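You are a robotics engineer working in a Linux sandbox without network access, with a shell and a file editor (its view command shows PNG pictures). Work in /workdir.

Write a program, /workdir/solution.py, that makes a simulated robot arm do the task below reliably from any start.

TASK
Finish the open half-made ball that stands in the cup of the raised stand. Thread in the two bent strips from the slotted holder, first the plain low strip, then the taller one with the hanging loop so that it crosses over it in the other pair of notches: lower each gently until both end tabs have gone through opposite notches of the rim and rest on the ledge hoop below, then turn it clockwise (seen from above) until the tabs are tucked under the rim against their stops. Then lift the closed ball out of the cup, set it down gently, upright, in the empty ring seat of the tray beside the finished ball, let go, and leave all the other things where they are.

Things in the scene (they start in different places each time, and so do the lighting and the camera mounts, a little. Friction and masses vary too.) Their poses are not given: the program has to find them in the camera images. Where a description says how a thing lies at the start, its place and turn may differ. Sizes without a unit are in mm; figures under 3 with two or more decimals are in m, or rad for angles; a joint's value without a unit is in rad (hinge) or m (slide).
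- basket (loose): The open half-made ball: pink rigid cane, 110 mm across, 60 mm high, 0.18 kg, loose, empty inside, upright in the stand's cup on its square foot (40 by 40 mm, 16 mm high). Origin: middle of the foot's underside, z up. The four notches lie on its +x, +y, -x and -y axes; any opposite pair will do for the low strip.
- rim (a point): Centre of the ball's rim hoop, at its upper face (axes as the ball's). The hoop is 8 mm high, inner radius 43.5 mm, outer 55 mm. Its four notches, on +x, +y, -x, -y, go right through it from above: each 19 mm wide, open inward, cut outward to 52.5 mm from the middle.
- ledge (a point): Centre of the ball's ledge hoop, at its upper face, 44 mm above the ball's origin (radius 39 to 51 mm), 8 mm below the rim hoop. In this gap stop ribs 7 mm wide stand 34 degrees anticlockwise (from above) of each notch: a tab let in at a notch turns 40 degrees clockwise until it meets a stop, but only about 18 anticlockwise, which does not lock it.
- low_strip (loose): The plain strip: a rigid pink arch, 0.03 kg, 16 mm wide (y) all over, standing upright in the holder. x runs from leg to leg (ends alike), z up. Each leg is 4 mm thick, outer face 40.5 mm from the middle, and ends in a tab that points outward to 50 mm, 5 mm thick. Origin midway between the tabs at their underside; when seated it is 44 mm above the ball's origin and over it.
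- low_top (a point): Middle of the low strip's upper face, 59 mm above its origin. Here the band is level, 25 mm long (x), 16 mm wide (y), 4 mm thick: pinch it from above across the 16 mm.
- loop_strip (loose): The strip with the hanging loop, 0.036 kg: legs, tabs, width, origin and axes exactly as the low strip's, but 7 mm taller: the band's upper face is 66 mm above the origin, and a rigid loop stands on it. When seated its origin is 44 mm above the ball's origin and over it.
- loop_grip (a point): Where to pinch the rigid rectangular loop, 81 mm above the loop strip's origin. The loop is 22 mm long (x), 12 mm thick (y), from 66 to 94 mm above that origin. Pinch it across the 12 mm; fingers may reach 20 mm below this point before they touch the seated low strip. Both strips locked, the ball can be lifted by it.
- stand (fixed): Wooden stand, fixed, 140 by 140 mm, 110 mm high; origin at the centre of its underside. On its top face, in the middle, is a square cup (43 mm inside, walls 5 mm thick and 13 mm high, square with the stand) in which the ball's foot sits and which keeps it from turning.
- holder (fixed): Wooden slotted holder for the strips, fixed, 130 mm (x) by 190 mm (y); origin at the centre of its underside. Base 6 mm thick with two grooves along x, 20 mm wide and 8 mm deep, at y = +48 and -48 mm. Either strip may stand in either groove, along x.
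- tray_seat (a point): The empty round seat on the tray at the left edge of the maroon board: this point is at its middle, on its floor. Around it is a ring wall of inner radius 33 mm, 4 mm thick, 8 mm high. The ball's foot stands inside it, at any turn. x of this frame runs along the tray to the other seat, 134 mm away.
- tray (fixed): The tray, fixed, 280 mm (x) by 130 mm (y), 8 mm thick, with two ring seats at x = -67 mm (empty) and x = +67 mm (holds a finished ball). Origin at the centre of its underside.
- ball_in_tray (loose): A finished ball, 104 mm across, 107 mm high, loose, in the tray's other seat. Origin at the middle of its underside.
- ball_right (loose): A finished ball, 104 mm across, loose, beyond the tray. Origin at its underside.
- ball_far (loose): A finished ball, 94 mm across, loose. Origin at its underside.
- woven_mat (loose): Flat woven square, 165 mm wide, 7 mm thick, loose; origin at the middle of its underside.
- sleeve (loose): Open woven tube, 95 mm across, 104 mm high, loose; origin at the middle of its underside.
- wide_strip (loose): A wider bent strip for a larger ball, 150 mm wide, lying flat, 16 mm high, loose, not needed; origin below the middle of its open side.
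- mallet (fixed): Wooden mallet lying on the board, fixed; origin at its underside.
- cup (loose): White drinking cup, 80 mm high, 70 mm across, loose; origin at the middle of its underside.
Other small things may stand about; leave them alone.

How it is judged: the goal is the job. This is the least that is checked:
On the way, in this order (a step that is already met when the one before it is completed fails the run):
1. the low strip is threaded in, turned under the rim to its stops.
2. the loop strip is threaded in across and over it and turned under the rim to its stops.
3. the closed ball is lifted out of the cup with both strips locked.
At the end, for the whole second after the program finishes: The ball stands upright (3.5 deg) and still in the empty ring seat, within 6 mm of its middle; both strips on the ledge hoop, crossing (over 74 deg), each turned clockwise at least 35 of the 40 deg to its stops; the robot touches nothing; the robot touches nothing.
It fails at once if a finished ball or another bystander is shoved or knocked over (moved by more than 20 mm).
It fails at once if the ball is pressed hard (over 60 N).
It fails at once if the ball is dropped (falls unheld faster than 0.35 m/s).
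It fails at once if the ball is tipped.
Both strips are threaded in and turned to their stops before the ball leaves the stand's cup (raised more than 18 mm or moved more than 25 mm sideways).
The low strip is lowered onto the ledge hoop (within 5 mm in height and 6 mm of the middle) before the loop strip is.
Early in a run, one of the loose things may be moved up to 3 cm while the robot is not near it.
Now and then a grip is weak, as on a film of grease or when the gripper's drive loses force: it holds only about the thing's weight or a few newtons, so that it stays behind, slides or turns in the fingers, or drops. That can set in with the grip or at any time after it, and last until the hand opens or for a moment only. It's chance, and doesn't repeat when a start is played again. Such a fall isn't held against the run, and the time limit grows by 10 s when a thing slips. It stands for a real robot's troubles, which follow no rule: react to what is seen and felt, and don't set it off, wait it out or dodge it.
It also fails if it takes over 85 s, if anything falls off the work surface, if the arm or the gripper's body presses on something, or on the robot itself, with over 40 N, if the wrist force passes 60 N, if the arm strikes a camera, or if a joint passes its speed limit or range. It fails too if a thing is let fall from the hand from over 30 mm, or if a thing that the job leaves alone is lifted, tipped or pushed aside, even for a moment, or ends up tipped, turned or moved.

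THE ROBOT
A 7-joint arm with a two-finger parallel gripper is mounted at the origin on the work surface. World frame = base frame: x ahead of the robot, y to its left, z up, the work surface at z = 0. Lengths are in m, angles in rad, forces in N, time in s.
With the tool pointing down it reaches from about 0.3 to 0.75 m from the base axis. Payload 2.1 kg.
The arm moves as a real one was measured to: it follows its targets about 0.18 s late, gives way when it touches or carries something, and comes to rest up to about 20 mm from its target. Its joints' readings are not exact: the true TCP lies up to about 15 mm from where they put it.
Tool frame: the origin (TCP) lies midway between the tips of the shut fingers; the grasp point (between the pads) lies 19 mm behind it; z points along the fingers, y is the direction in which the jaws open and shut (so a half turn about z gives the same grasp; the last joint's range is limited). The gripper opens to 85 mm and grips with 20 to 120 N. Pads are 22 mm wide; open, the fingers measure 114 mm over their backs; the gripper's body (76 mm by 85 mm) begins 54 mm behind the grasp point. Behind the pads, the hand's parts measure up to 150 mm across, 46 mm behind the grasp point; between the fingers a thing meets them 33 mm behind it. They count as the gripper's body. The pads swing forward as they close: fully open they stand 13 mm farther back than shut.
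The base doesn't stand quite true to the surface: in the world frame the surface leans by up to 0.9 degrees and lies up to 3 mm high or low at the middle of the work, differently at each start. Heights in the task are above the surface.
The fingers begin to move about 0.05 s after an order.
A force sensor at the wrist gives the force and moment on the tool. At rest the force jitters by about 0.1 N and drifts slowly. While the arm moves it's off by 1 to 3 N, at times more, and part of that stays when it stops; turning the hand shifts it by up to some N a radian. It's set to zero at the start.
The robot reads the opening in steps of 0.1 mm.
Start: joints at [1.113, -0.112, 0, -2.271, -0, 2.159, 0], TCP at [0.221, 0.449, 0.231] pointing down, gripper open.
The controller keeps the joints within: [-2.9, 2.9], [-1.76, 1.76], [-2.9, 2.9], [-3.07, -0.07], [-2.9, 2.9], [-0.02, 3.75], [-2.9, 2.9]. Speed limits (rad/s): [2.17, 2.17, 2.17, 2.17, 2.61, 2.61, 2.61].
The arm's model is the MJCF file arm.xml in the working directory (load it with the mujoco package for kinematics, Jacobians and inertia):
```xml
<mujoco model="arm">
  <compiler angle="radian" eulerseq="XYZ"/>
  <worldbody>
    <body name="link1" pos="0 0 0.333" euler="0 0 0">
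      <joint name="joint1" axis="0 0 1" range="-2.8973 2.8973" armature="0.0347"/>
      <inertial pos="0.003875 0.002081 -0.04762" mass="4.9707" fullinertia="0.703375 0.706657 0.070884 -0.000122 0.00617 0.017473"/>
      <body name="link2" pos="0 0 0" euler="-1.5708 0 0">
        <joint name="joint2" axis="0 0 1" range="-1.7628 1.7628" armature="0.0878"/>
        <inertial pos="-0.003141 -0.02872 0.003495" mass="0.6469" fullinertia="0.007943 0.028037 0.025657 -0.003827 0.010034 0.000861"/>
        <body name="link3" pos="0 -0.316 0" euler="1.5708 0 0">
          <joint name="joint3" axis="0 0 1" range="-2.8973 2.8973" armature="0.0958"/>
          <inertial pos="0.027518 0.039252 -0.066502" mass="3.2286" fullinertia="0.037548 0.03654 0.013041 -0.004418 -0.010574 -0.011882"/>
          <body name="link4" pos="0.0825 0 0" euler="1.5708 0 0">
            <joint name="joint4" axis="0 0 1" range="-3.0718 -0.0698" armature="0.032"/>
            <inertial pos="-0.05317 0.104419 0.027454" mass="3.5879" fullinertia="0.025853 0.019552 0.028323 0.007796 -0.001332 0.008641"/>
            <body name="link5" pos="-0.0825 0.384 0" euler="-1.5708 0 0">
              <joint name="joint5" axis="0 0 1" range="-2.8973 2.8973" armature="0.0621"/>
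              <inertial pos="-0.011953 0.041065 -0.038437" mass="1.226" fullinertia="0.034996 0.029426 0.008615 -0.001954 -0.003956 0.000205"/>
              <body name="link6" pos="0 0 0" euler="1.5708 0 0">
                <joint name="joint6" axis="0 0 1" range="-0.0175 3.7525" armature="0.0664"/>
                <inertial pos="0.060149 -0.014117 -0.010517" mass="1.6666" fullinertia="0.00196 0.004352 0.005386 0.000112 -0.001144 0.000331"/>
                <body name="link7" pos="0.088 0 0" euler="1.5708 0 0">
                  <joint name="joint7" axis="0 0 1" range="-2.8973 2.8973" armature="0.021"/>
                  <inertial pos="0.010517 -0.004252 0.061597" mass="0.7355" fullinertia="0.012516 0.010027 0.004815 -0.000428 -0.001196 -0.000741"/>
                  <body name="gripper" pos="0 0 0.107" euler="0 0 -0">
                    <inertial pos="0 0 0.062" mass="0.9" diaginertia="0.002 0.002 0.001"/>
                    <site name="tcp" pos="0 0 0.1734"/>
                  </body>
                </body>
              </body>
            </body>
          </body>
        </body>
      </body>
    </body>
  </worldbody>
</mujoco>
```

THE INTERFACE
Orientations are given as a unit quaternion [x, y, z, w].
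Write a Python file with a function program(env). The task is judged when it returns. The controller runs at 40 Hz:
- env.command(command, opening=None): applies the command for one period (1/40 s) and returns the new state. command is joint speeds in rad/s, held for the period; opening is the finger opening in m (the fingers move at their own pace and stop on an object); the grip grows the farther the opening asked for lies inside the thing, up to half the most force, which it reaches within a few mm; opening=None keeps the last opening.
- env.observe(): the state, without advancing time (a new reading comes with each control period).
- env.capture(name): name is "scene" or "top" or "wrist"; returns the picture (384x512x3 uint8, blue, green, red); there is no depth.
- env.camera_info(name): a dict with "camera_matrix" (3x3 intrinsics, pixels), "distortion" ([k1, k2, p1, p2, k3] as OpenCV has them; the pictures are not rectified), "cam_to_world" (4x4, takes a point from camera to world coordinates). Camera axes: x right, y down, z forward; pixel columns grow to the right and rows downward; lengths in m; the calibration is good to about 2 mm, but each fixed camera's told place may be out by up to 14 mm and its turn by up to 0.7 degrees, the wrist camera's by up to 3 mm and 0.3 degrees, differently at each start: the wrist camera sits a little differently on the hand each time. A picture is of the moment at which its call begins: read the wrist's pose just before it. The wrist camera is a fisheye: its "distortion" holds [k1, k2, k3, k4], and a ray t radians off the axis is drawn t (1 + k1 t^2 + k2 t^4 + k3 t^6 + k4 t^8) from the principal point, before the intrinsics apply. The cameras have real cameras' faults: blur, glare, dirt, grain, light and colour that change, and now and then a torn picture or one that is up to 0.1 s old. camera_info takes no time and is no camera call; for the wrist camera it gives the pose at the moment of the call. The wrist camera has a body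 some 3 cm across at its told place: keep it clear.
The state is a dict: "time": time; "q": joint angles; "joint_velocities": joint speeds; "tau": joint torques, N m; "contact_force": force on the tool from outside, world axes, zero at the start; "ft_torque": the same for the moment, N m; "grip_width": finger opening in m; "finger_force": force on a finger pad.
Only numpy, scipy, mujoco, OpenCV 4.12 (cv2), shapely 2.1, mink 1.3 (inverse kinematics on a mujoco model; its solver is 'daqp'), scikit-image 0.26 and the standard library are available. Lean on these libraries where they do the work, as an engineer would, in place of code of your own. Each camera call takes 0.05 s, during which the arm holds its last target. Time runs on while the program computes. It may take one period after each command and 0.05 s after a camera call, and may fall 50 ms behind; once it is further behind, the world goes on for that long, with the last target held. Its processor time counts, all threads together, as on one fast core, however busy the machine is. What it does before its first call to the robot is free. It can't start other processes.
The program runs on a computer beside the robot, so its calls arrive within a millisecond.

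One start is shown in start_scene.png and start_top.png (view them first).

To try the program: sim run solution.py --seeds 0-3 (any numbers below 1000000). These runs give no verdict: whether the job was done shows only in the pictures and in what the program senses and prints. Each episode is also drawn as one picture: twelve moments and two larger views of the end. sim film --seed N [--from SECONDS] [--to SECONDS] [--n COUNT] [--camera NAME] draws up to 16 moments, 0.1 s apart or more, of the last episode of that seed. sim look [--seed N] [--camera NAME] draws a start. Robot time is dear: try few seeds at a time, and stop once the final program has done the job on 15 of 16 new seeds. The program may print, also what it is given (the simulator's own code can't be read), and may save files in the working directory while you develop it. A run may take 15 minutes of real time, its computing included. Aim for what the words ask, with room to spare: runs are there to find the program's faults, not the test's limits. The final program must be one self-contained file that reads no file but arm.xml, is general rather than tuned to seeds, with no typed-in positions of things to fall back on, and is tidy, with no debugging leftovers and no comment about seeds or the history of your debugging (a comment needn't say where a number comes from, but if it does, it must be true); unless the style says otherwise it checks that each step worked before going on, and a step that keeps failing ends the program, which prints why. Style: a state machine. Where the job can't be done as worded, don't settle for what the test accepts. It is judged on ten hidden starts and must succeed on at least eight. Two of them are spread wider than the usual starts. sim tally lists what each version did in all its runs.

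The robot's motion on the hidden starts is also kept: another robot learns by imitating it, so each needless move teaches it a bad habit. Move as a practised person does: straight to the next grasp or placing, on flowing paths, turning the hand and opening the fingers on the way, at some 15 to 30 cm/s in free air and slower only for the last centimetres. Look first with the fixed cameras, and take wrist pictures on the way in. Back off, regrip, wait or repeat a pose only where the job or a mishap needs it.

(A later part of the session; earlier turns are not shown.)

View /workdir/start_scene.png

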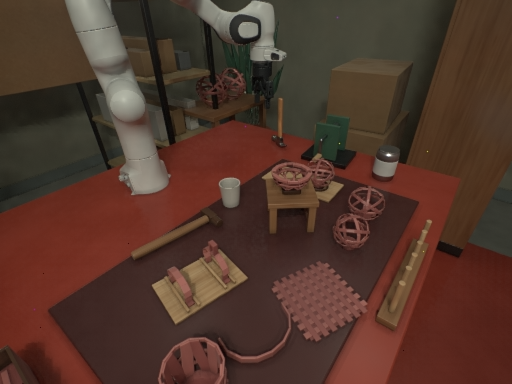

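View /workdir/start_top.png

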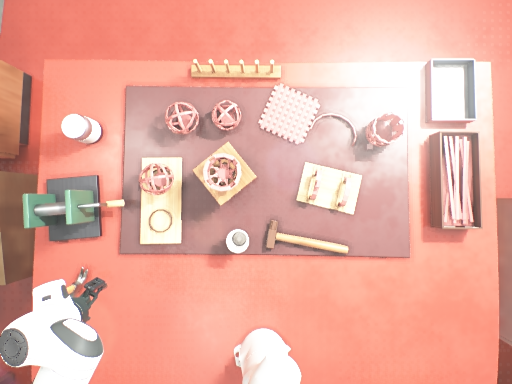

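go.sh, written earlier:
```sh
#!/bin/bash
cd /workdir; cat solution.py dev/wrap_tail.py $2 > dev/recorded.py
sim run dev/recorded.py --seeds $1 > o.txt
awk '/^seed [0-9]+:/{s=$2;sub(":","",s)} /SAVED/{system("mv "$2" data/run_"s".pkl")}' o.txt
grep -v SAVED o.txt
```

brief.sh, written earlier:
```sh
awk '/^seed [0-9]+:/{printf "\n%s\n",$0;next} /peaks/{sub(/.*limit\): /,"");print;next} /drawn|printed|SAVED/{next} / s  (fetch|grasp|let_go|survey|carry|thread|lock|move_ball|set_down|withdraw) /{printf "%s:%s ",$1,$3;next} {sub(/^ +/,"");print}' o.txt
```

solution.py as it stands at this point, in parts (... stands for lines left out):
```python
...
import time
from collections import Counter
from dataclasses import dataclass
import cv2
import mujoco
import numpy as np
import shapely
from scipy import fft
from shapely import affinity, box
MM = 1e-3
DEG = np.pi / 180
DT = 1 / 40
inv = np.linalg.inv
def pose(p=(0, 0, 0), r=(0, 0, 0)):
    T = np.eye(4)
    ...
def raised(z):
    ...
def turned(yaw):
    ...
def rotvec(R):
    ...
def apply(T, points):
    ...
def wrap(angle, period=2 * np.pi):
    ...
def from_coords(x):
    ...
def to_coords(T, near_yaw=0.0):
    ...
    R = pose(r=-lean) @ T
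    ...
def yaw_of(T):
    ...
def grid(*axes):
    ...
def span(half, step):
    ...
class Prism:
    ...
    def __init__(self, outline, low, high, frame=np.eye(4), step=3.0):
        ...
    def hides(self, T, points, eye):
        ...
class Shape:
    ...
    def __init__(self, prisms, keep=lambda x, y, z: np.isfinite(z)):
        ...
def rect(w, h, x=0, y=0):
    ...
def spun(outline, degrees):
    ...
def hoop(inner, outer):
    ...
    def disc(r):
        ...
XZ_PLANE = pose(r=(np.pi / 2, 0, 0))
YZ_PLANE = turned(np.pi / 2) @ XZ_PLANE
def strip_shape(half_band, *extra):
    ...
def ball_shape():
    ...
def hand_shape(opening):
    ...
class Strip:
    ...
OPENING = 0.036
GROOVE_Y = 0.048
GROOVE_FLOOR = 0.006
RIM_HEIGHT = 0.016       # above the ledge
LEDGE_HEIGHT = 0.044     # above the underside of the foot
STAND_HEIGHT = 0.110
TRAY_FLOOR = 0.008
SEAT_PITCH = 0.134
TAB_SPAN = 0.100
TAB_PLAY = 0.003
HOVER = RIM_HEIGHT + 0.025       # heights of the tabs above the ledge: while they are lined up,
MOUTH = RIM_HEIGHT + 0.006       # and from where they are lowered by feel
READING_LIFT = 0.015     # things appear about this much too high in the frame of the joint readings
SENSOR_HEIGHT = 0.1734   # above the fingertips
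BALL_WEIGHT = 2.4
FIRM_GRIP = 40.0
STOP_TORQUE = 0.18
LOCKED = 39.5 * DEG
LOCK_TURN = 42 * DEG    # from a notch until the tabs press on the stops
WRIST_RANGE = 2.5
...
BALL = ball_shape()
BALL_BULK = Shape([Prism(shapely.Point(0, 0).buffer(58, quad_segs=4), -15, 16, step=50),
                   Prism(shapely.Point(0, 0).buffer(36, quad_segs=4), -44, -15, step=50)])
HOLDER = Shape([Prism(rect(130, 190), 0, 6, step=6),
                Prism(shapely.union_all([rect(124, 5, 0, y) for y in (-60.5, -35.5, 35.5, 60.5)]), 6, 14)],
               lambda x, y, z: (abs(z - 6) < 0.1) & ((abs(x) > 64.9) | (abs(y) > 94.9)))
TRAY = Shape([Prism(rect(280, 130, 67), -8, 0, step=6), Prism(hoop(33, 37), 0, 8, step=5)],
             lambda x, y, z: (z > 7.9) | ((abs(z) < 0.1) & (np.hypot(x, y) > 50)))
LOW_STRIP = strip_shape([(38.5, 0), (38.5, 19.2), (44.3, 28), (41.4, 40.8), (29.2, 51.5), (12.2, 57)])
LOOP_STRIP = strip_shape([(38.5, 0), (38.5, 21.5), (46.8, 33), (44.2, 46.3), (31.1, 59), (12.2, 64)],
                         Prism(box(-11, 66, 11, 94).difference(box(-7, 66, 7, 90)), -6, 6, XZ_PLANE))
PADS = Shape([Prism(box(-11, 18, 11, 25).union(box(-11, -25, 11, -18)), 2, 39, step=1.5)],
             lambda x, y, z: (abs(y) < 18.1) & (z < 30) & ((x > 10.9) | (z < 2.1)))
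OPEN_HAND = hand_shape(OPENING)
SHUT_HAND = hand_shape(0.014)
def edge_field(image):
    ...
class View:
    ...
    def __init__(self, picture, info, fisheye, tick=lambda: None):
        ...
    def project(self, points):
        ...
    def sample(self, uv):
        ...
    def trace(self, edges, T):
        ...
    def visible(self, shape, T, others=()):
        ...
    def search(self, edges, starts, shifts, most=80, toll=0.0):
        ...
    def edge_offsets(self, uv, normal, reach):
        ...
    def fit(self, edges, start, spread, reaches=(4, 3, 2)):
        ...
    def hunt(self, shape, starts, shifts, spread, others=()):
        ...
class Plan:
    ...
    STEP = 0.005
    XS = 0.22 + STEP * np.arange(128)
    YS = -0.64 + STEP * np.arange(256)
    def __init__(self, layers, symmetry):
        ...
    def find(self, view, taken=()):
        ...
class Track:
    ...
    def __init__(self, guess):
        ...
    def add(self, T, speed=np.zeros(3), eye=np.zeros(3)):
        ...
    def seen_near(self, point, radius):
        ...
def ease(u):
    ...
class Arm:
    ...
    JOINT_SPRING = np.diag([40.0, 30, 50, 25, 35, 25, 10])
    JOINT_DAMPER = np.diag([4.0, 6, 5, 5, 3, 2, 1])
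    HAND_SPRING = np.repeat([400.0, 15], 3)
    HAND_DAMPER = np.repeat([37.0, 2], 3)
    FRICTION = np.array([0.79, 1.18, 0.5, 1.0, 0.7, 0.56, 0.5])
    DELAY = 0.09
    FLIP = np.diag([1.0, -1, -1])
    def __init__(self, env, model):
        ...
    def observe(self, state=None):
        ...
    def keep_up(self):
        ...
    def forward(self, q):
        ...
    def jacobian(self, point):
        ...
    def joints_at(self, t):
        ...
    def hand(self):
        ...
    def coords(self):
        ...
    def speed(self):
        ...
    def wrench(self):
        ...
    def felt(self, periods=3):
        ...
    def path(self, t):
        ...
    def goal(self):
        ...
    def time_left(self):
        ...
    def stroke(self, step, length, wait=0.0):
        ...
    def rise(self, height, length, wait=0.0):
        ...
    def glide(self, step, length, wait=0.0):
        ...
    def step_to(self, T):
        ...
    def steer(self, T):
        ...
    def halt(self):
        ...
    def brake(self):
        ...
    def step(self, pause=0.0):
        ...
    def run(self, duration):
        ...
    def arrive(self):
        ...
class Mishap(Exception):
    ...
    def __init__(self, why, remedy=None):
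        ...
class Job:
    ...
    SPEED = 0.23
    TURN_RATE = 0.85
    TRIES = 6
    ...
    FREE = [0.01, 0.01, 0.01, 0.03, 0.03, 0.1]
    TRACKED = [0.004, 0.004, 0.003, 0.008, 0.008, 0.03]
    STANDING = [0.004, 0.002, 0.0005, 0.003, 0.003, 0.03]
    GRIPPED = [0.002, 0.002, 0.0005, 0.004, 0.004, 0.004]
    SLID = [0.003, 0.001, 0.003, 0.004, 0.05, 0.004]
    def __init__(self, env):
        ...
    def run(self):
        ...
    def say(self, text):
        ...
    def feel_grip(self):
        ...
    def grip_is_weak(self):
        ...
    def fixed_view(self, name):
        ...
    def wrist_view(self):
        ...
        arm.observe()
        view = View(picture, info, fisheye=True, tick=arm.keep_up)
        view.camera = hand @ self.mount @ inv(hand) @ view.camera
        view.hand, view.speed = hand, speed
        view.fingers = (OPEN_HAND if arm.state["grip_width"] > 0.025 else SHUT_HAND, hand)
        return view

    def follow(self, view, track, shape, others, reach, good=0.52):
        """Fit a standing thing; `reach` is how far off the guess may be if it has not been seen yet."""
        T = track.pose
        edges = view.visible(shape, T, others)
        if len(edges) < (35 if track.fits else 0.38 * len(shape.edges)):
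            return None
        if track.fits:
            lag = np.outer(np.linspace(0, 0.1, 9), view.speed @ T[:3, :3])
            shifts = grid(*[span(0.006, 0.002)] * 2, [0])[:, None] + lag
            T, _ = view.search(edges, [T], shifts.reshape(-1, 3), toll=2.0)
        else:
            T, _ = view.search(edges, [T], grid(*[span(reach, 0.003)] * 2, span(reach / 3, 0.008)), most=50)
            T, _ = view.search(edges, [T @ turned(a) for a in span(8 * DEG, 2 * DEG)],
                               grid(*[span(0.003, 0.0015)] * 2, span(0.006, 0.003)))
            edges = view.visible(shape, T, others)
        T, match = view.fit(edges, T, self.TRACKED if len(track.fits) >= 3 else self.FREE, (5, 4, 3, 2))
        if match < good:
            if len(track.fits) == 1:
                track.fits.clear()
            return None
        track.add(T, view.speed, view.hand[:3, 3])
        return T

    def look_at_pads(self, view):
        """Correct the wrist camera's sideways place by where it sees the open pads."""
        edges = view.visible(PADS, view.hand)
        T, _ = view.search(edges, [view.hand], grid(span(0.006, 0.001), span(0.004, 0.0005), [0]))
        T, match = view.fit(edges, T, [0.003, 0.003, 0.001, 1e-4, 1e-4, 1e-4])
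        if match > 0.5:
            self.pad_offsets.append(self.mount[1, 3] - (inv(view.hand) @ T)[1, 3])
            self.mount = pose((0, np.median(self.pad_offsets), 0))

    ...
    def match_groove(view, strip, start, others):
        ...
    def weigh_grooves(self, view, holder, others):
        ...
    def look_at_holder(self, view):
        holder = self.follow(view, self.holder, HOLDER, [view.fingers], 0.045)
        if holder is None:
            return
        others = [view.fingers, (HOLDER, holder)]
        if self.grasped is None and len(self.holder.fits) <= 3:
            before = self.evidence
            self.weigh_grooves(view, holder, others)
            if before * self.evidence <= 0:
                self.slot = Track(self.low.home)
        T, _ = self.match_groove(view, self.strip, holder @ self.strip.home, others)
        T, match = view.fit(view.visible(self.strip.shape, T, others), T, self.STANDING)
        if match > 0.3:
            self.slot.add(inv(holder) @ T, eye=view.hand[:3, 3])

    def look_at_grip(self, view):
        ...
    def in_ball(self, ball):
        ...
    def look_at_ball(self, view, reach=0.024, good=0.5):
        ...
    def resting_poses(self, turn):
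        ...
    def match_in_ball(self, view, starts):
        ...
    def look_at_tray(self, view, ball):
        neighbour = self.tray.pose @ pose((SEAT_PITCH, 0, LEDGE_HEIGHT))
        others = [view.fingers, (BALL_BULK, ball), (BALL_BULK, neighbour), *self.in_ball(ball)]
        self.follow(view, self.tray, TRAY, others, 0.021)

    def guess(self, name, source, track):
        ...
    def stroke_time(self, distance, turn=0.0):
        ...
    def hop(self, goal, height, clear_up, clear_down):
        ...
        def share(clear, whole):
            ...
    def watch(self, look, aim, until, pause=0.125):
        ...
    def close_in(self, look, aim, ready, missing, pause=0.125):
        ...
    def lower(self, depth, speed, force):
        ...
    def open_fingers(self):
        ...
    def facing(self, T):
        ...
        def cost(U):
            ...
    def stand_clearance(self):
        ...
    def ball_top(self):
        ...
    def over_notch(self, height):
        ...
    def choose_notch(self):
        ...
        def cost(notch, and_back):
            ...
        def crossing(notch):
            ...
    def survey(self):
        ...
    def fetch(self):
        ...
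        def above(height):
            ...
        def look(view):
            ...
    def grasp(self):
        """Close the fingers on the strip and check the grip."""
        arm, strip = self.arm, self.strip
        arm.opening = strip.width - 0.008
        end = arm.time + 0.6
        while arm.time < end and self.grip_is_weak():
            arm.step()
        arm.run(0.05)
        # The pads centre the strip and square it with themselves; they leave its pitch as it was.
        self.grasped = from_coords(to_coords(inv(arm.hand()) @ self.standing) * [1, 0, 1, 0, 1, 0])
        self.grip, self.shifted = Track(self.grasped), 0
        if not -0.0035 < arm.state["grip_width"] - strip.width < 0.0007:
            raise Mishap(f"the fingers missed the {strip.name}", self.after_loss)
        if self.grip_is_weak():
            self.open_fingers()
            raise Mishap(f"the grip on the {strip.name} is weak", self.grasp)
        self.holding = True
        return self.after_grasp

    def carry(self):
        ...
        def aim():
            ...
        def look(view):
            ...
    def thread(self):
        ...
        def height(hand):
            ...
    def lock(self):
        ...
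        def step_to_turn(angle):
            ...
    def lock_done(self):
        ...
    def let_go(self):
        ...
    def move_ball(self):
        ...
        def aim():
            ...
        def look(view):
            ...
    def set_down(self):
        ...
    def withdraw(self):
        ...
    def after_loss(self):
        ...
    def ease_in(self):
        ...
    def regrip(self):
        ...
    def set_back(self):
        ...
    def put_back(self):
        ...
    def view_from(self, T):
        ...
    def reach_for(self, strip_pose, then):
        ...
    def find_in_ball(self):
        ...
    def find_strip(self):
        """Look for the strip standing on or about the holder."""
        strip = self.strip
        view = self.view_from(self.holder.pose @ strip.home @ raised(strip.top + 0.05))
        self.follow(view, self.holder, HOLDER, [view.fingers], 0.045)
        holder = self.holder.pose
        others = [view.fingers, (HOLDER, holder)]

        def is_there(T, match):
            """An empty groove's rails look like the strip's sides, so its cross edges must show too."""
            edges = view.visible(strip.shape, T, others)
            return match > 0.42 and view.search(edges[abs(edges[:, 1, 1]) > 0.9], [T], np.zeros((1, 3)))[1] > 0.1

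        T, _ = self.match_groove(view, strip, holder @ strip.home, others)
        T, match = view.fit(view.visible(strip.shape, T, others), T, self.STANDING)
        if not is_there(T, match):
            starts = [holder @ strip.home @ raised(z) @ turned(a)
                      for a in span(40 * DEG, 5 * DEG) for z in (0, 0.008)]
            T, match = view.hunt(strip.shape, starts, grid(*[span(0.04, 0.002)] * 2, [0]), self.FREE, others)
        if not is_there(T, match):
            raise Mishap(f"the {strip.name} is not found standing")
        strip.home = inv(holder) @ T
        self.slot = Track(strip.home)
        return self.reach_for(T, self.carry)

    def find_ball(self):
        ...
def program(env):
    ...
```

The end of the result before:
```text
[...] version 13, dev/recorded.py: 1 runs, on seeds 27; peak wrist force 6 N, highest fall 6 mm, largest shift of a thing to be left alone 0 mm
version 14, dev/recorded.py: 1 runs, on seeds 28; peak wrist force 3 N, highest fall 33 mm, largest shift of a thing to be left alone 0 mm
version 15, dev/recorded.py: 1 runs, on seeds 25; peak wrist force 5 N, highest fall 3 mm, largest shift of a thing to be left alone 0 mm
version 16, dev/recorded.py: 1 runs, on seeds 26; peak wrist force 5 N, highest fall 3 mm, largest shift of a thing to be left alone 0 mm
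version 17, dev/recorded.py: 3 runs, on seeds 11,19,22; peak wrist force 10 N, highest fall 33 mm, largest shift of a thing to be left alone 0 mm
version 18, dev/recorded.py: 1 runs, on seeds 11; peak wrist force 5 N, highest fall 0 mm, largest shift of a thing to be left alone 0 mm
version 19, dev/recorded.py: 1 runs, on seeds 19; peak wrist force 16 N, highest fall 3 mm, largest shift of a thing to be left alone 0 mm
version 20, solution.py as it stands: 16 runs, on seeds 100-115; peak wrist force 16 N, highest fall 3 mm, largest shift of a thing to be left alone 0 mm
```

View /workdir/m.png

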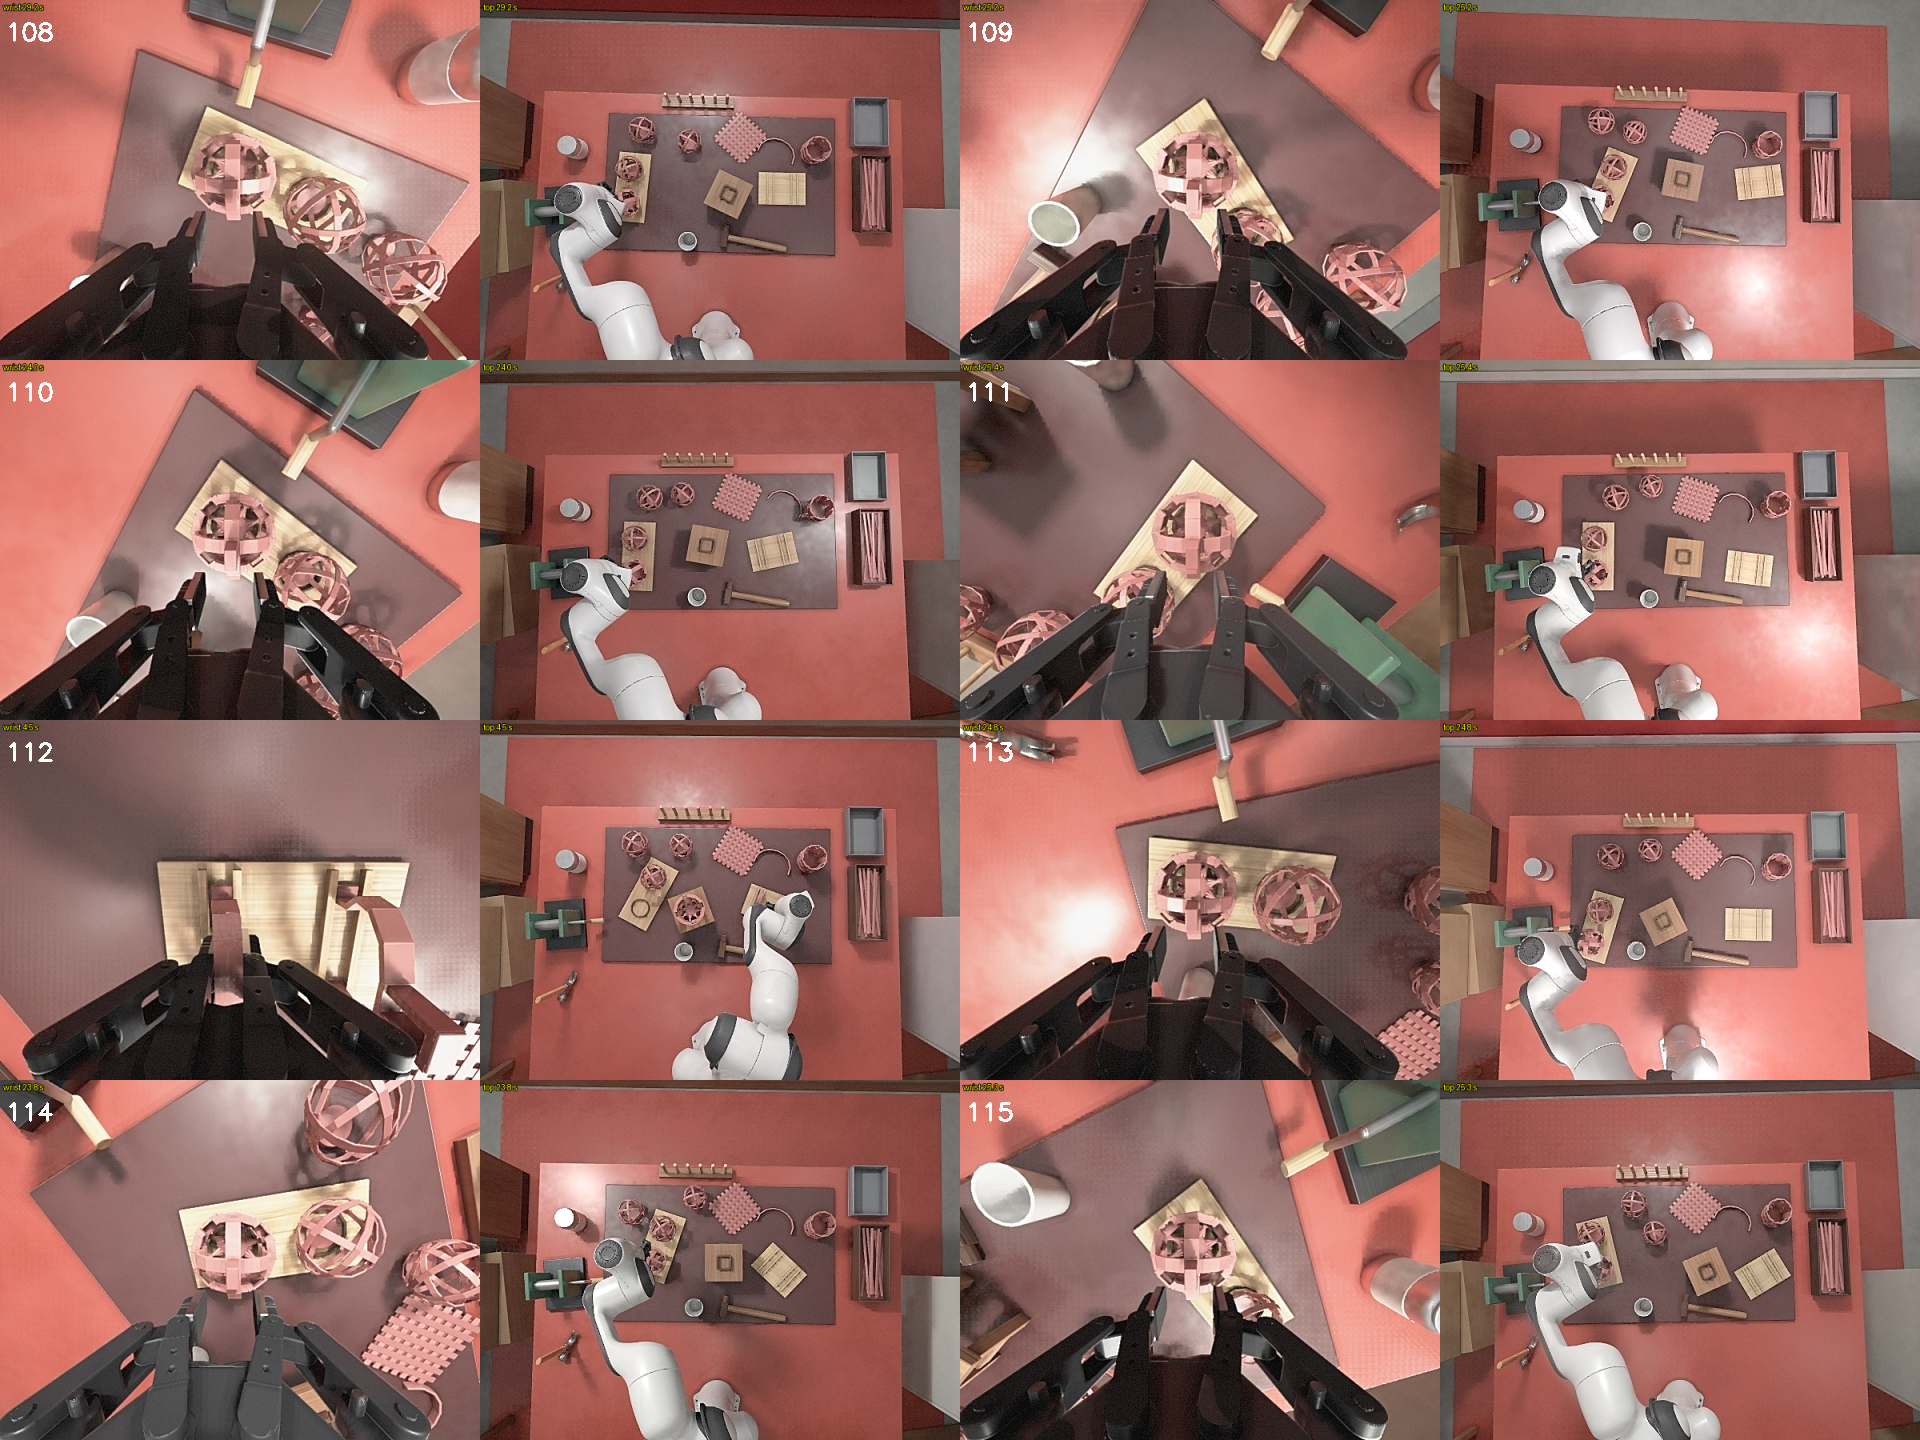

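```bash
cd /workdir && sim film --seed 112 --from 1.6 --to 4.5 --n 12 --camera wrist; sim film --seed 108 --from 2.2 --to 5.8 --n 12 --camera wrist; ls -t pics/part_* | head -2; cp $(ls -t pics/part_*_112.png | head -1) m.png; cp $(ls -t pics/part_*_108.png | head -1) m2.png
```

View /workdir/m.png

View /workdir/m2.png

```text
picture: /workdir/pics/part_1_112.png
picture: /workdir/pics/part_2_108.png
pics/part_2_108.png
pics/part_1_112.png
```

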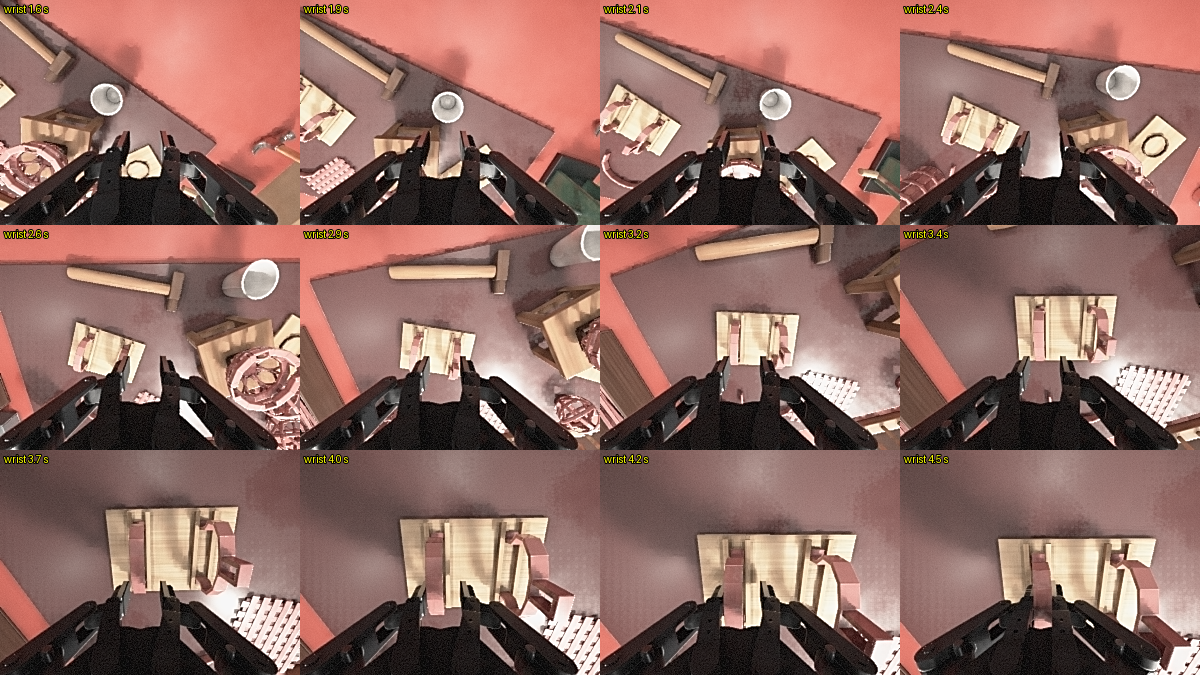

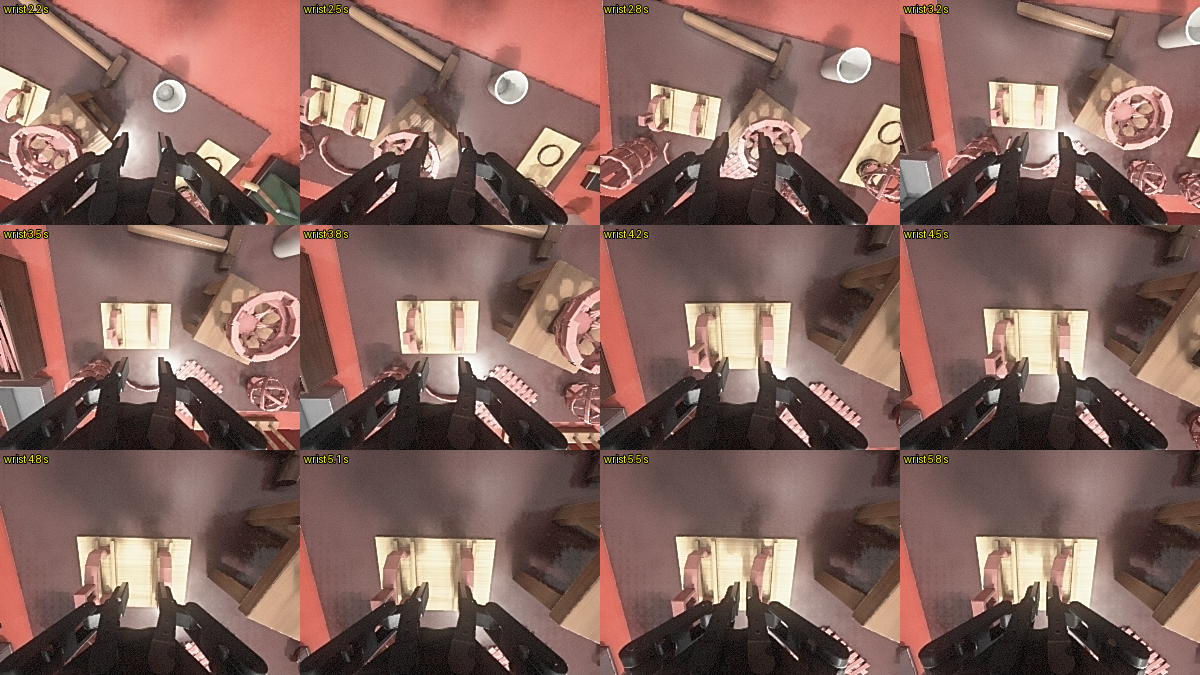

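```bash
cd /workdir && cp solution.py dev/v20.py && echo "Job.grasp=lambda s:None" > dev/f.py && dev/go.sh 108,112 dev/f.py >/dev/null; sh dev/brief.sh; python - <<'E'
import sys;sys.path.insert(0,'.')
from solution import *
import pickle
np.set_printoptions(precision=1,suppress=True,linewidth=220,floatmode='fixed',sign=' ');U=np.array([1e3]*3+[57.3]*3)
for sd in(108,112):
  R=pickle.load(open(f'data/run_{sd}.pkl','rb'))
  for k,who,e,s,T,m,cam in R['fits']:
    if who!='look_at_pads': print(sd,f"{R['pics'][k][1]['time']:.2f} {who:14s} n={len(e):3d} m={m:.2f}",(s[:3,3]*1e3),to_coords(T)*U,(cam[:3,3]*1e3).round())
  print('end',R['steps'][-1][3]*U)
E
```

```text

seed 108: ran (6.65 s, 0.05 s of it while the program computed)
{'wrist_N': 16.85, 'joint_speed': 0.39}
0.0:survey 0.1:fetch 5.3 s  <lambda> (low strip)
5.3 s  done

seed 112: ran (6.01 s, 0.06 s of it while the program computed)
{'wrist_N': 2.41, 'joint_speed': 0.4}
0.0:survey 0.2:fetch 4.7 s  <lambda> (low strip)
4.7 s  done
2 run
108 0.10 survey         n=105 m=0.87 [ 544.0 -247.0    0.0] [ 555.0 -250.4   17.2    0.1    0.8    0.3] [ 911.0 -446.0  571.0]
108 2.23 follow         n= 37 m=0.95 [ 569.5 -275.5   31.0] [ 570.0 -276.7   31.3    0.1    0.1    0.1] [ 351.0   32.0  370.0]
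108 2.23 look_at_holder n=  6 m=0.00 [ 572.9 -227.7   37.4] [ 572.9 -227.7   37.4    0.1    0.1    0.1] [ 351.0   32.0  370.0]
108 2.50 follow         n= 66 m=0.92 [ 571.7 -279.7   31.4] [ 572.5 -281.7   29.0   -0.1    0.3    0.2] [389.0 -36.0 370.0]
108 2.50 look_at_holder n=175 m=0.17 [ 567.3 -233.8   35.0] [ 567.1 -234.2   35.0   -0.1    0.3    0.6] [389.0 -36.0 370.0]
108 2.77 follow         n=102 m=0.69 [ 572.1 -282.7   29.2] [ 573.3 -284.8   27.9   -0.1    1.4    0.3] [ 429.0 -109.0  379.0]
108 2.77 look_at_holder n=177 m=0.13 [ 573.2 -237.8   33.8] [ 573.7 -238.8   33.8   -0.1    1.5   -0.2] [ 429.0 -109.0  379.0]
108 3.05 follow         n=101 m=0.61 [ 573.3 -285.8   28.1] [ 574.7 -285.9   23.6   -0.2    0.7    0.4] [ 467.0 -175.0  385.0]
108 3.05 look_at_holder n=129 m=0.17 [ 559.4 -237.0   29.6] [ 559.0 -233.2   29.6   -0.2    0.6    1.2] [ 467.0 -175.0  385.0]
108 3.33 follow         n=104 m=0.63 [ 574.3 -296.9   26.0] [ 575.0 -296.6   21.3   -0.1    0.7    0.4] [ 490.0 -214.0  383.0]
108 3.33 look_at_holder n=116 m=0.12 [ 561.7 -247.7   27.4] [ 562.6 -246.9   27.4   -0.1    0.7    0.5] [ 490.0 -214.0  383.0]
108 3.60 follow         n=104 m=0.60 [ 575.3 -292.5   18.5] [ 574.9 -294.0   19.7   -0.3    0.5    0.2] [ 500.0 -228.0  363.0]
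108 3.60 look_at_holder n=111 m=0.20 [ 556.8 -245.0   25.6] [ 557.1 -244.1   25.7   -0.3    0.6    0.1] [ 500.0 -228.0  363.0]
108 3.88 follow         n= 93 m=0.52 [ 574.9 -290.0   19.0] [ 574.6 -289.9   20.9   -0.1    0.4    0.4] [ 503.0 -231.0  298.0]
108 3.88 look_at_holder n=108 m=0.41 [ 560.3 -241.0   26.9] [ 559.5 -239.1   27.0   -0.2    0.5    0.5] [ 503.0 -231.0  298.0]
108 4.00 follow         n= 88 m=0.50 [ 574.6 -289.9   21.9] [ 574.7 -288.5   20.9   -0.2    0.5    0.4] [ 503.0 -234.0  272.0]
108 4.10 follow         n= 88 m=0.47 [ 574.6 -288.3   20.5] [ 574.6 -287.7   20.2   -0.1    0.5    0.4] [ 502.0 -236.0  261.0]
108 4.20 follow         n= 87 m=0.47 [ 573.6 -288.3   21.1] [ 574.3 -286.4   18.6   -0.2    0.6    0.4] [ 500.0 -237.0  259.0]
108 4.30 follow         n= 87 m=0.51 [ 573.5 -288.5   21.9] [ 574.3 -286.7   18.1   -0.1    0.6    0.3] [ 496.0 -235.0  259.0]
108 4.40 follow         n= 81 m=0.52 [ 573.6 -289.5   21.9] [ 574.1 -289.0   20.6   -0.1    0.5    0.3] [ 491.0 -233.0  259.0]
108 4.50 follow         n= 79 m=0.52 [ 573.7 -289.5   21.9] [ 574.1 -289.1   20.7   -0.1    0.5    0.4] [ 488.0 -231.0  259.0]
108 4.50 look_at_holder n=104 m=0.37 [ 568.8 -240.2   26.6] [ 568.5 -238.3   26.5   -0.1    0.6    0.5] [ 488.0 -231.0  259.0]
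108 4.62 follow         n= 80 m=0.55 [ 574.2 -289.2   20.7] [ 574.1 -289.1   20.2   -0.1    0.6    0.4] [ 486.0 -231.0  259.0]
108 4.62 look_at_holder n=106 m=0.41 [ 568.8 -240.1   26.2] [ 568.2 -238.3   26.0   -0.1    0.6    0.4] [ 486.0 -231.0  259.0]
108 4.83 follow         n= 80 m=0.54 [ 574.1 -289.1   20.4] [ 574.2 -288.8   20.0   -0.1    0.5    0.4] [ 487.0 -231.0  256.0]
108 4.83 look_at_holder n=109 m=0.36 [ 572.9 -239.8   26.0] [ 573.0 -238.0   25.9   -0.0    0.5    0.5] [ 487.0 -231.0  256.0]
108 5.03 follow         n= 79 m=0.49 [ 574.2 -289.0   20.3] [ 574.3 -288.8   20.2   -0.1    0.5    0.2] [ 493.0 -231.0  239.0]
end [ 568.8 -238.2   70.1   -0.1    0.6    0.4]
112 0.11 survey         n=104 m=0.93 [ 539.1 -209.4    0.0] [ 541.6 -213.6    7.6   -0.3    0.4  -20.2] [ 928.0 -457.0  595.0]
112 1.96 follow         n= 40 m=0.93 [ 561.6 -219.5   -7.0] [ 562.0 -218.5   -6.3    0.2   -0.2  -19.8] [ 289.0   99.0  370.0]
112 1.96 look_at_holder n=  0 m=0.00 [ 545.7 -263.7   -0.5] [ 545.7 -263.7   -0.5    0.2   -0.2  -19.8] [ 289.0   99.0  370.0]
112 2.23 follow         n= 78 m=0.73 [ 558.2 -217.2   -6.3] [ 559.9 -217.3   -6.5    0.2   -0.5  -19.7] [ 321.0   31.0  370.0]
112 2.23 look_at_holder n=108 m=0.31 [ 510.1 -249.5   -1.1] [ 510.2 -247.6   -1.1    0.2   -0.5  -19.8] [ 321.0   31.0  370.0]
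112 2.51 follow         n= 71 m=0.59 [ 553.3 -219.4   -6.5] [ 555.7 -226.8  -18.7    0.9    1.8  -19.6] [364.0 -43.0 362.0]
112 2.51 look_at_holder n=151 m=0.21 [ 525.3 -268.0  -12.4] [ 525.1 -268.6  -12.3    0.9    1.8  -18.8] [364.0 -43.0 362.0]
112 2.78 follow         n= 92 m=0.65 [ 554.1 -212.9   -7.2] [ 553.1 -212.0  -11.1    0.6   -0.1  -19.4] [ 400.0 -118.0  350.0]
112 2.78 look_at_holder n=135 m=0.35 [ 544.0 -258.7   -5.7] [ 543.6 -258.6   -5.7    0.6   -0.1  -20.6] [ 400.0 -118.0  350.0]
112 3.06 follow         n= 80 m=0.61 [ 549.6 -209.5  -11.1] [ 550.7 -209.6  -12.4    0.5   -0.2  -19.8] [ 413.0 -170.0  346.0]
112 3.06 look_at_holder n= 66 m=0.36 [ 549.8 -259.3   -6.8] [ 546.6 -258.6   -6.9    0.5   -0.1  -21.2] [ 413.0 -170.0  346.0]
112 3.33 follow         n= 92 m=0.55 [ 547.1 -205.3  -12.3] [ 547.5 -205.7  -13.2    0.4   -0.5  -19.9] [ 450.0 -211.0  304.0]
112 3.33 look_at_holder n=113 m=0.42 [ 512.7 -243.1   -7.7] [ 513.0 -243.2   -7.8    0.4   -0.5  -20.0] [ 450.0 -211.0  304.0]
112 3.56 follow         n= 96 m=0.48 [ 547.3 -202.0  -12.4] [ 544.7 -203.0  -11.2    0.4   -0.3  -20.0] [ 477.0 -228.0  250.0]
112 3.66 follow         n= 93 m=0.47 [ 542.7 -214.7  -31.0] [ 538.9 -213.8  -31.2    0.4   -0.3  -20.0] [ 477.0 -228.0  231.0]
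112 3.76 follow         n= 92 m=0.49 [ 540.8 -212.6  -19.9] [ 539.3 -215.4  -22.1    0.4   -0.2  -20.0] [ 471.0 -226.0  223.0]
112 3.86 follow         n= 89 m=0.52 [ 545.8 -201.1  -12.5] [ 545.7 -201.0  -11.5    0.6   -0.2  -20.0] [ 464.0 -223.0  223.0]
112 3.98 follow         n= 82 m=0.55 [ 547.4 -202.0  -12.4] [ 548.5 -198.5  -15.4    0.3   -0.5  -20.0] [ 454.0 -219.0  224.0]
112 3.98 look_at_holder n=108 m=0.44 [ 550.3 -249.2   -9.7] [ 550.6 -249.9   -9.6    0.3   -0.5  -19.6] [ 454.0 -219.0  224.0]
112 4.18 follow         n= 81 m=0.46 [ 544.9 -213.3  -15.3] [ 543.8 -215.6  -16.9    0.3   -0.2  -19.8] [ 447.0 -216.0  221.0]
112 4.38 follow         n= 81 m=0.51 [ 544.5 -213.1  -17.7] [ 544.2 -212.3  -15.4    0.3   -0.3  -19.8] [ 453.0 -219.0  204.0]
end [ 543.5 -257.3   34.4    0.4   -0.3  -20.0]
```

```bash
cd /workdir && cat > dev/edit.py <<'E'
s=open('solution.py').read()
def R(a,b):
    global s
    assert s.count(a)==1,(s.count(a),a)
    s=s.replace(a,b)
a=s.index("    def follow(self");b=s.index("    def look_at_pads")
s=s[:a]+'''    def acquire(self, view, shape, start, others, reach):
        """Fit a standing thing that may be up to `reach` away from `start`."""
        edges = view.visible(shape, start, others)
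        T, _ = view.search(edges, [start], grid(*[span(reach, 0.003)] * 2, span(reach / 3, 0.008)), most=50)
        T, _ = view.search(edges, [T @ turned(a) for a in span(8 * DEG, 2 * DEG)],
                           grid(*[span(0.003, 0.0015)] * 2, span(0.006, 0.003)))
        return view.fit(view.visible(shape, T, others), T, self.FREE, (5, 4, 3, 2))

    def follow(self, view, track, shape, others, reach, good=0.52, sure=0.0):
        """Add a fit to a track if it matches `good`; one short of `sure` is checked by a fresh search."""
        T = track.pose
        edges = view.visible(shape, T, others)
        if len(edges) < (35 if track.fits else 0.38 * len(shape.edges)):
            return None
        if track.fits:
            lag = np.outer(np.linspace(0, 0.1, 9), view.speed @ T[:3, :3])
            shifts = grid(*[span(0.006, 0.002)] * 2, [0])[:, None] + lag
            T, _ = view.search(edges, [T], shifts.reshape(-1, 3), toll=2.0)
            T, match = view.fit(edges, T, self.TRACKED if len(track.fits) >= 3 else self.FREE, (5, 4, 3, 2))
        else:
            T, match = self.acquire(view, shape, T, others, reach)
        if match < sure:
            fresh, fresh_match = self.acquire(view, shape, track.guess, others, reach)
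            if fresh_match > max(match + 0.1, good):
                T, match = fresh, fresh_match
                track.fits.clear()
        if match < good:
            if len(track.fits) == 1:
                track.fits.clear()
            return None
        track.add(T, view.speed, view.hand[:3, 3])
        return T

'''+s[b:]
R('''        holder = self.follow(view, self.holder, HOLDER, [view.fingers], 0.045)
        if holder is None:
            return
''','''        # A corner alone does not tell the holder's place.
        if len(view.visible(HOLDER, self.holder.pose, [view.fingers])) < 0.6 * len(HOLDER.edges):
            return
        holder = self.follow(view, self.holder, HOLDER, [view.fingers], 0.045, good=0.6, sure=0.75)
        if holder is None:
            return
        if len(self.holder.fits) == 1:
            self.slot = Track(self.strip.home)
''')
R("self.follow(view, self.tray, TRAY, others, 0.021)","self.follow(view, self.tray, TRAY, others, 0.021, sure=0.72)")
R("        self.follow(view, self.holder, HOLDER, [view.fingers], 0.045)\n","        self.follow(view, self.holder, HOLDER, [view.fingers], 0.045, sure=0.75)\n")
R('''        arm.opening = strip.width - 0.008
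''','''        if arm.felt()[2] > 7.0:
            raise Mishap(f"a finger has come down on the {strip.name}", self.after_loss)
        arm.opening = strip.width - 0.008
''')
open('solution.py','w').write(s)
E
python dev/edit.py; cat > dev/replay.py <<'E'
import sys;sys.path.insert(0,'.')
from solution import *
import pickle
np.set_printoptions(precision=1,suppress=True,linewidth=220,floatmode='fixed',sign=' ');cv2.setNumThreads(1)
spoil=len(sys.argv)>1
LOG=[];_f=View.fit
def fit(s,*a):
    r=_f(s,*a)
    if sys._getframe(1).f_code.co_name in('follow','acquire'): LOG.append(('A' if sys._getframe(1).f_code.co_name=='acquire' else '')+f"{r[1]*100:.0f}")
    return r
View.fit=fit;J0=None
for sd in [108,112]+[s for s in range(29) if s!=22]:
    R=pickle.load(open(f'data/run_{sd}.pkl','rb'));S=R['steps'];P={n:(i,im) for n,st,i,im in R['pics'][:2]}
    class E:
        def observe(s):return S[0][0]
        def capture(s,n):return P[n][1]
        def camera_info(s,n):return P[n][0]
    j=Job(E());j.survey();A=j.arm;j.slot=Track(j.low.home);ev=j.evidence
    t=np.array([s[0]['time'] for s in S]);Q=np.array([A.forward(s[0]['q'])[:3,3] for s in S]);at=lambda u:np.array([np.interp(u,t,Q[:,i]) for i in range(3)])
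    tg=next((s[0]['time'] for s in S if s[2] and s[2]<.02),t[-1]);LOG.clear();out=[]
    for n,st,info,im in R['pics'][2:]:
        if st['time']>tg: break
        v=View(im,info,True);H=A.forward(st['q']);v.camera=H@j.mount@inv(H)@v.camera;v.hand=H;v.speed=(at(st['time'])-at(st['time']-.1))/.1;v.fingers=(OPEN_HAND,H)
        if len(j.pad_offsets)<5 and abs(st['grip_width']-OPENING)<MM: j.look_at_pads(v)
        j.look_at_holder(v)
        if spoil and len(j.holder.fits)==1 and not out:
            out=[1];T=j.holder.pose@pose(np.random.default_rng(sd).choice([-1,1],3)*[.012,.022,.018]);j.holder.fits.clear();j.holder.add(T);j.holder.add(T)
    end=at(tg+.2);est=(j.holder.pose@j.slot.pose@raised(.043))[:3,3]
    print(sd,(est-end)*1e3,f"z={j.holder.pose[2,3]*1e3:.0f} ev {ev:+.2f}>{j.evidence:+.2f} slot {len(j.slot.fits)}",*LOG)
E
python dev/replay.py > r1.txt & python dev/replay.py spoil > r2.txt; wait; cat r1.txt; echo; cat r2.txt; rm r1.txt r2.txt
```

```text
108 [  2.8  31.0 -17.7] z=17 ev +0.20>+1.09 slot 15 A98 82 92 99 99 98 88 89 88 88 91 92 92 92 94
112 [-18.1  -2.9  31.4] z=16 ev -0.16>-0.92 slot 12 A92 92 93 99 89 81 76 75 70 A74 73 A75 74 A73 72 A76
0 [ 0.1 -0.1 -0.0] z=20 ev +0.16>+0.90 slot 5 A92 81 89 88 77 75 A76 71 A71
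1 [ 0.2 -0.4 -1.2] z=18 ev -0.32>-1.23 slot 7 A96 84 91 99 99 90 88 77
2 [-0.0 -0.2 -0.3] z=15 ev +0.20>+1.26 slot 8 A89 79 89 95 94 90 81 72 A65
3 [ 0.8  0.4 -0.6] z=14 ev -0.16>-1.05 slot 8 A89 91 97 100 100 89 85 76
4 [ 0.8 -0.5 -1.7] z=19 ev -0.33>-1.20 slot 7 A91 81 98 97 98 88 84 73 A78
5 [ 1.0 -0.1 -0.5] z=11 ev -0.19>-1.15 slot 8 A96 92 100 100 96 90 82 77
6 [-0.1  0.3 -1.2] z=23 ev +0.23>+0.82 slot 7 A95 87 95 95 89 83 73 A68
7 [ 0.6 -0.5 -1.4] z=16 ev -0.26>-1.09 slot 7 A83 94 96 97 89 78 77
8 [ 1.1 -0.3 -0.3] z=19 ev -0.12>-0.94 slot 8 A92 93 97 100 97 90 83 75
9 [-0.3  1.3 -1.5] z=20 ev +0.20>+1.24 slot 7 A94 78 91 93 90 80 74 A72
10 [ 0.1 -0.0 -1.3] z=16 ev -0.11>-0.80 slot 8 A90 95 96 99 100 87 83 76
11 [ 0.0  0.0 -0.2] z=15 ev +0.10>+0.97 slot 7 A85 92 92 88 89 75 A66 73 A69
12 [ 0.2  0.7 -1.8] z=22 ev +0.35>+1.25 slot 7 A88 80 85 92 84 70 A71 71 A70
13 [-0.6  0.7 -0.5] z=19 ev +0.18>+1.29 slot 7 A92 85 92 94 88 82 74 A78
14 [-0.1  0.4  0.7] z=19 ev -0.21>-0.62 slot 7 A76 55 A92 70 A70 70 A70 97 83 81 74 A76
15 [ 0.2  0.4 -0.8] z=13 ev -0.13>-0.88 slot 8 A89 92 92 97 98 86 82 77
16 [-0.5 -0.0  0.0] z=24 ev +0.27>+1.63 slot 7 A86 85 91 93 81 72 A67 67 A68
17 [-0.1 -0.1 -0.9] z=16 ev -0.22>-1.22 slot 8 A87 89 96 99 92 88 87 76
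18 [ 0.3 -0.3 -0.5] z=21 ev +0.10>+1.10 slot 8 A92 84 89 96 91 90 75 77
19 [-0.3  0.2  0.2] z=14 ev -0.27>-1.16 slot 8 A91 79 97 95 97 88 84 85 75 A75
20 [ 0.1  0.1 -0.3] z=22 ev +0.20>+1.06 slot 7 A97 87 94 93 92 79 72 A75
21 [-0.1  0.0  0.4] z=22 ev -0.12>-0.92 slot 8 A91 94 93 99 96 85 80 72 A73
23 [ 0.3  0.2 -1.0] z=25 ev +0.06>+1.09 slot 7 A83 83 84 84 84 76 65 A65
24 [-0.1 -0.2 -0.7] z=14 ev +0.10>+0.69 slot 8 A91 74 A62 90 93 90 69 A71 79 74 A73
25 [ 0.1  0.4  0.6] z=20 ev -0.19>-1.00 slot 8 A73 A73 81 90 99 99 86 81 73 A72
26 [ 0.1  0.2  0.1] z=17 ev -0.33>-0.82 slot 6 A88 64 A74 95 96 98 85 81 74 A75
27 [-0.2  0.0  0.3] z=14 ev -0.26>-1.17 slot 8 A95 93 99 99 99 88 84 73 A66
28 [-0.3 -0.1  0.2] z=19 ev +0.27>+1.32 slot 7 A76 74 A74 78 85 82 72 A74 74 A64

108 [  3.0  31.0 -17.7] z=17 ev +0.20>+1.23 slot 14 A98 71 A83 92 99 99 95 88 89 89 87 91 92 92 92 94
112 [-17.9  -3.0  30.8] z=16 ev -0.16>-1.14 slot 11 A92 45 A92 93 99 89 81 69 A38 72 A75 70 A74 70 A75 73 A73 72 A76
0 [ 0.2 -0.2 -0.2] z=20 ev +0.16>+1.03 slot 4 A92 23 A80 89 88 77 74 A76 71 A71
1 [ 0.3 -0.4 -1.3] z=18 ev -0.32>-0.93 slot 7 A96 78 91 99 99 90 87 77
2 [ 0.0 -0.2 -0.6] z=15 ev +0.20>+1.53 slot 7 A89 61 A79 89 95 94 90 80 72 A65
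3 [ 1.1  0.1 -1.0] z=14 ev -0.16>-0.86 slot 8 A89 90 96 100 100 89 85 74 A69
4 [ 1.1 -0.4 -2.2] z=19 ev -0.33>-1.41 slot 7 A91 31 A82 98 97 98 89 79 73 A78
5 [ 1.1 -0.1 -0.6] z=11 ev -0.19>-1.49 slot 7 A96 64 A92 100 100 96 89 82 76
6 [-0.1  0.3 -1.3] z=23 ev +0.23>+0.99 slot 6 A95 55 A87 95 95 88 82 73 A68
7 [ 0.6 -0.5 -2.3] z=16 ev -0.26>-1.41 slot 6 A83 41 A95 96 97 85 76 76
8 [ 1.5 -0.4 -1.2] z=18 ev -0.12>-0.47 slot 8 A92 81 97 100 97 90 81 71 A76
9 [-0.4  1.4 -1.2] z=21 ev +0.20>+0.79 slot 7 A94 77 91 93 90 79 74 A72
10 [ 0.2  0.3 -1.4] z=16 ev -0.11>-1.14 slot 7 A90 70 A95 96 99 100 87 83 76
11 [ 0.0  0.0 -0.2] z=14 ev +0.10>+1.33 slot 6 A85 50 A93 92 89 89 75 72 A69
12 [ 0.2  0.7 -1.9] z=22 ev +0.35>+1.71 slot 6 A88 36 A81 86 92 83 69 A71 71 A70
13 [-0.5  0.6 -0.6] z=19 ev +0.18>+1.61 slot 6 A92 28 A85 92 94 88 81 74 A78
14 [-0.0  0.5  0.9] z=19 ev -0.21>-0.63 slot 7 A76 41 A92 70 A70 70 A70 97 83 81 73 A76
15 [ 0.4  0.4 -1.4] z=13 ev -0.13>-1.16 slot 7 A89 39 A87 91 97 97 85 82 77
16 [-0.5 -0.0  0.4] z=24 ev +0.27>+2.20 slot 6 A86 43 A85 91 95 80 69 A67 67 A68
17 [ 0.1 -0.1 -1.1] z=16 ev -0.22>-1.48 slot 7 A87 67 A89 96 99 92 86 87 76
18 [ 0.1 -0.1 -0.1] z=21 ev +0.10>+0.81 slot 8 A92 84 89 96 91 90 74 A77 77
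19 [-0.2  0.1 -0.0] z=14 ev -0.27>-1.40 slot 8 A91 65 A79 98 95 97 88 85 85 75 A75
20 [-0.0  0.1  0.0] z=22 ev +0.20>+1.38 slot 6 A97 68 A86 94 93 92 77 73 A75
21 [ 0.2  0.3 -0.8] z=21 ev -0.12>-0.44 slot 8 A91 80 94 98 96 85 78 69 A73
23 [ 0.3 -0.2 -0.7] z=25 ev +0.06>+1.47 slot 6 A83 63 A83 84 84 83 73 A76 63 A65
24 [ 0.2 -0.3 -1.0] z=14 ev +0.10>+1.08 slot 6 A91 60 A62 71 A91 94 90 66 A71 80 74 A73
25 [ 0.2  0.4  0.2] z=20 ev -0.19>-1.41 slot 7 A73 A73 38 A81 90 99 99 86 81 73 A72
26 [ 0.3  0.3 -0.4] z=17 ev -0.33>-1.11 slot 6 A88 21 A74 95 94 98 84 82 69 A75
27 [-0.1 -0.1  0.2] z=14 ev -0.26>-0.86 slot 8 A95 93 99 99 96 85 82 73 A66
28 [-0.3 -0.1 -0.0] z=18 ev +0.27>+1.55 slot 6 A76 54 A74 77 85 82 72 A74 74 A64
```

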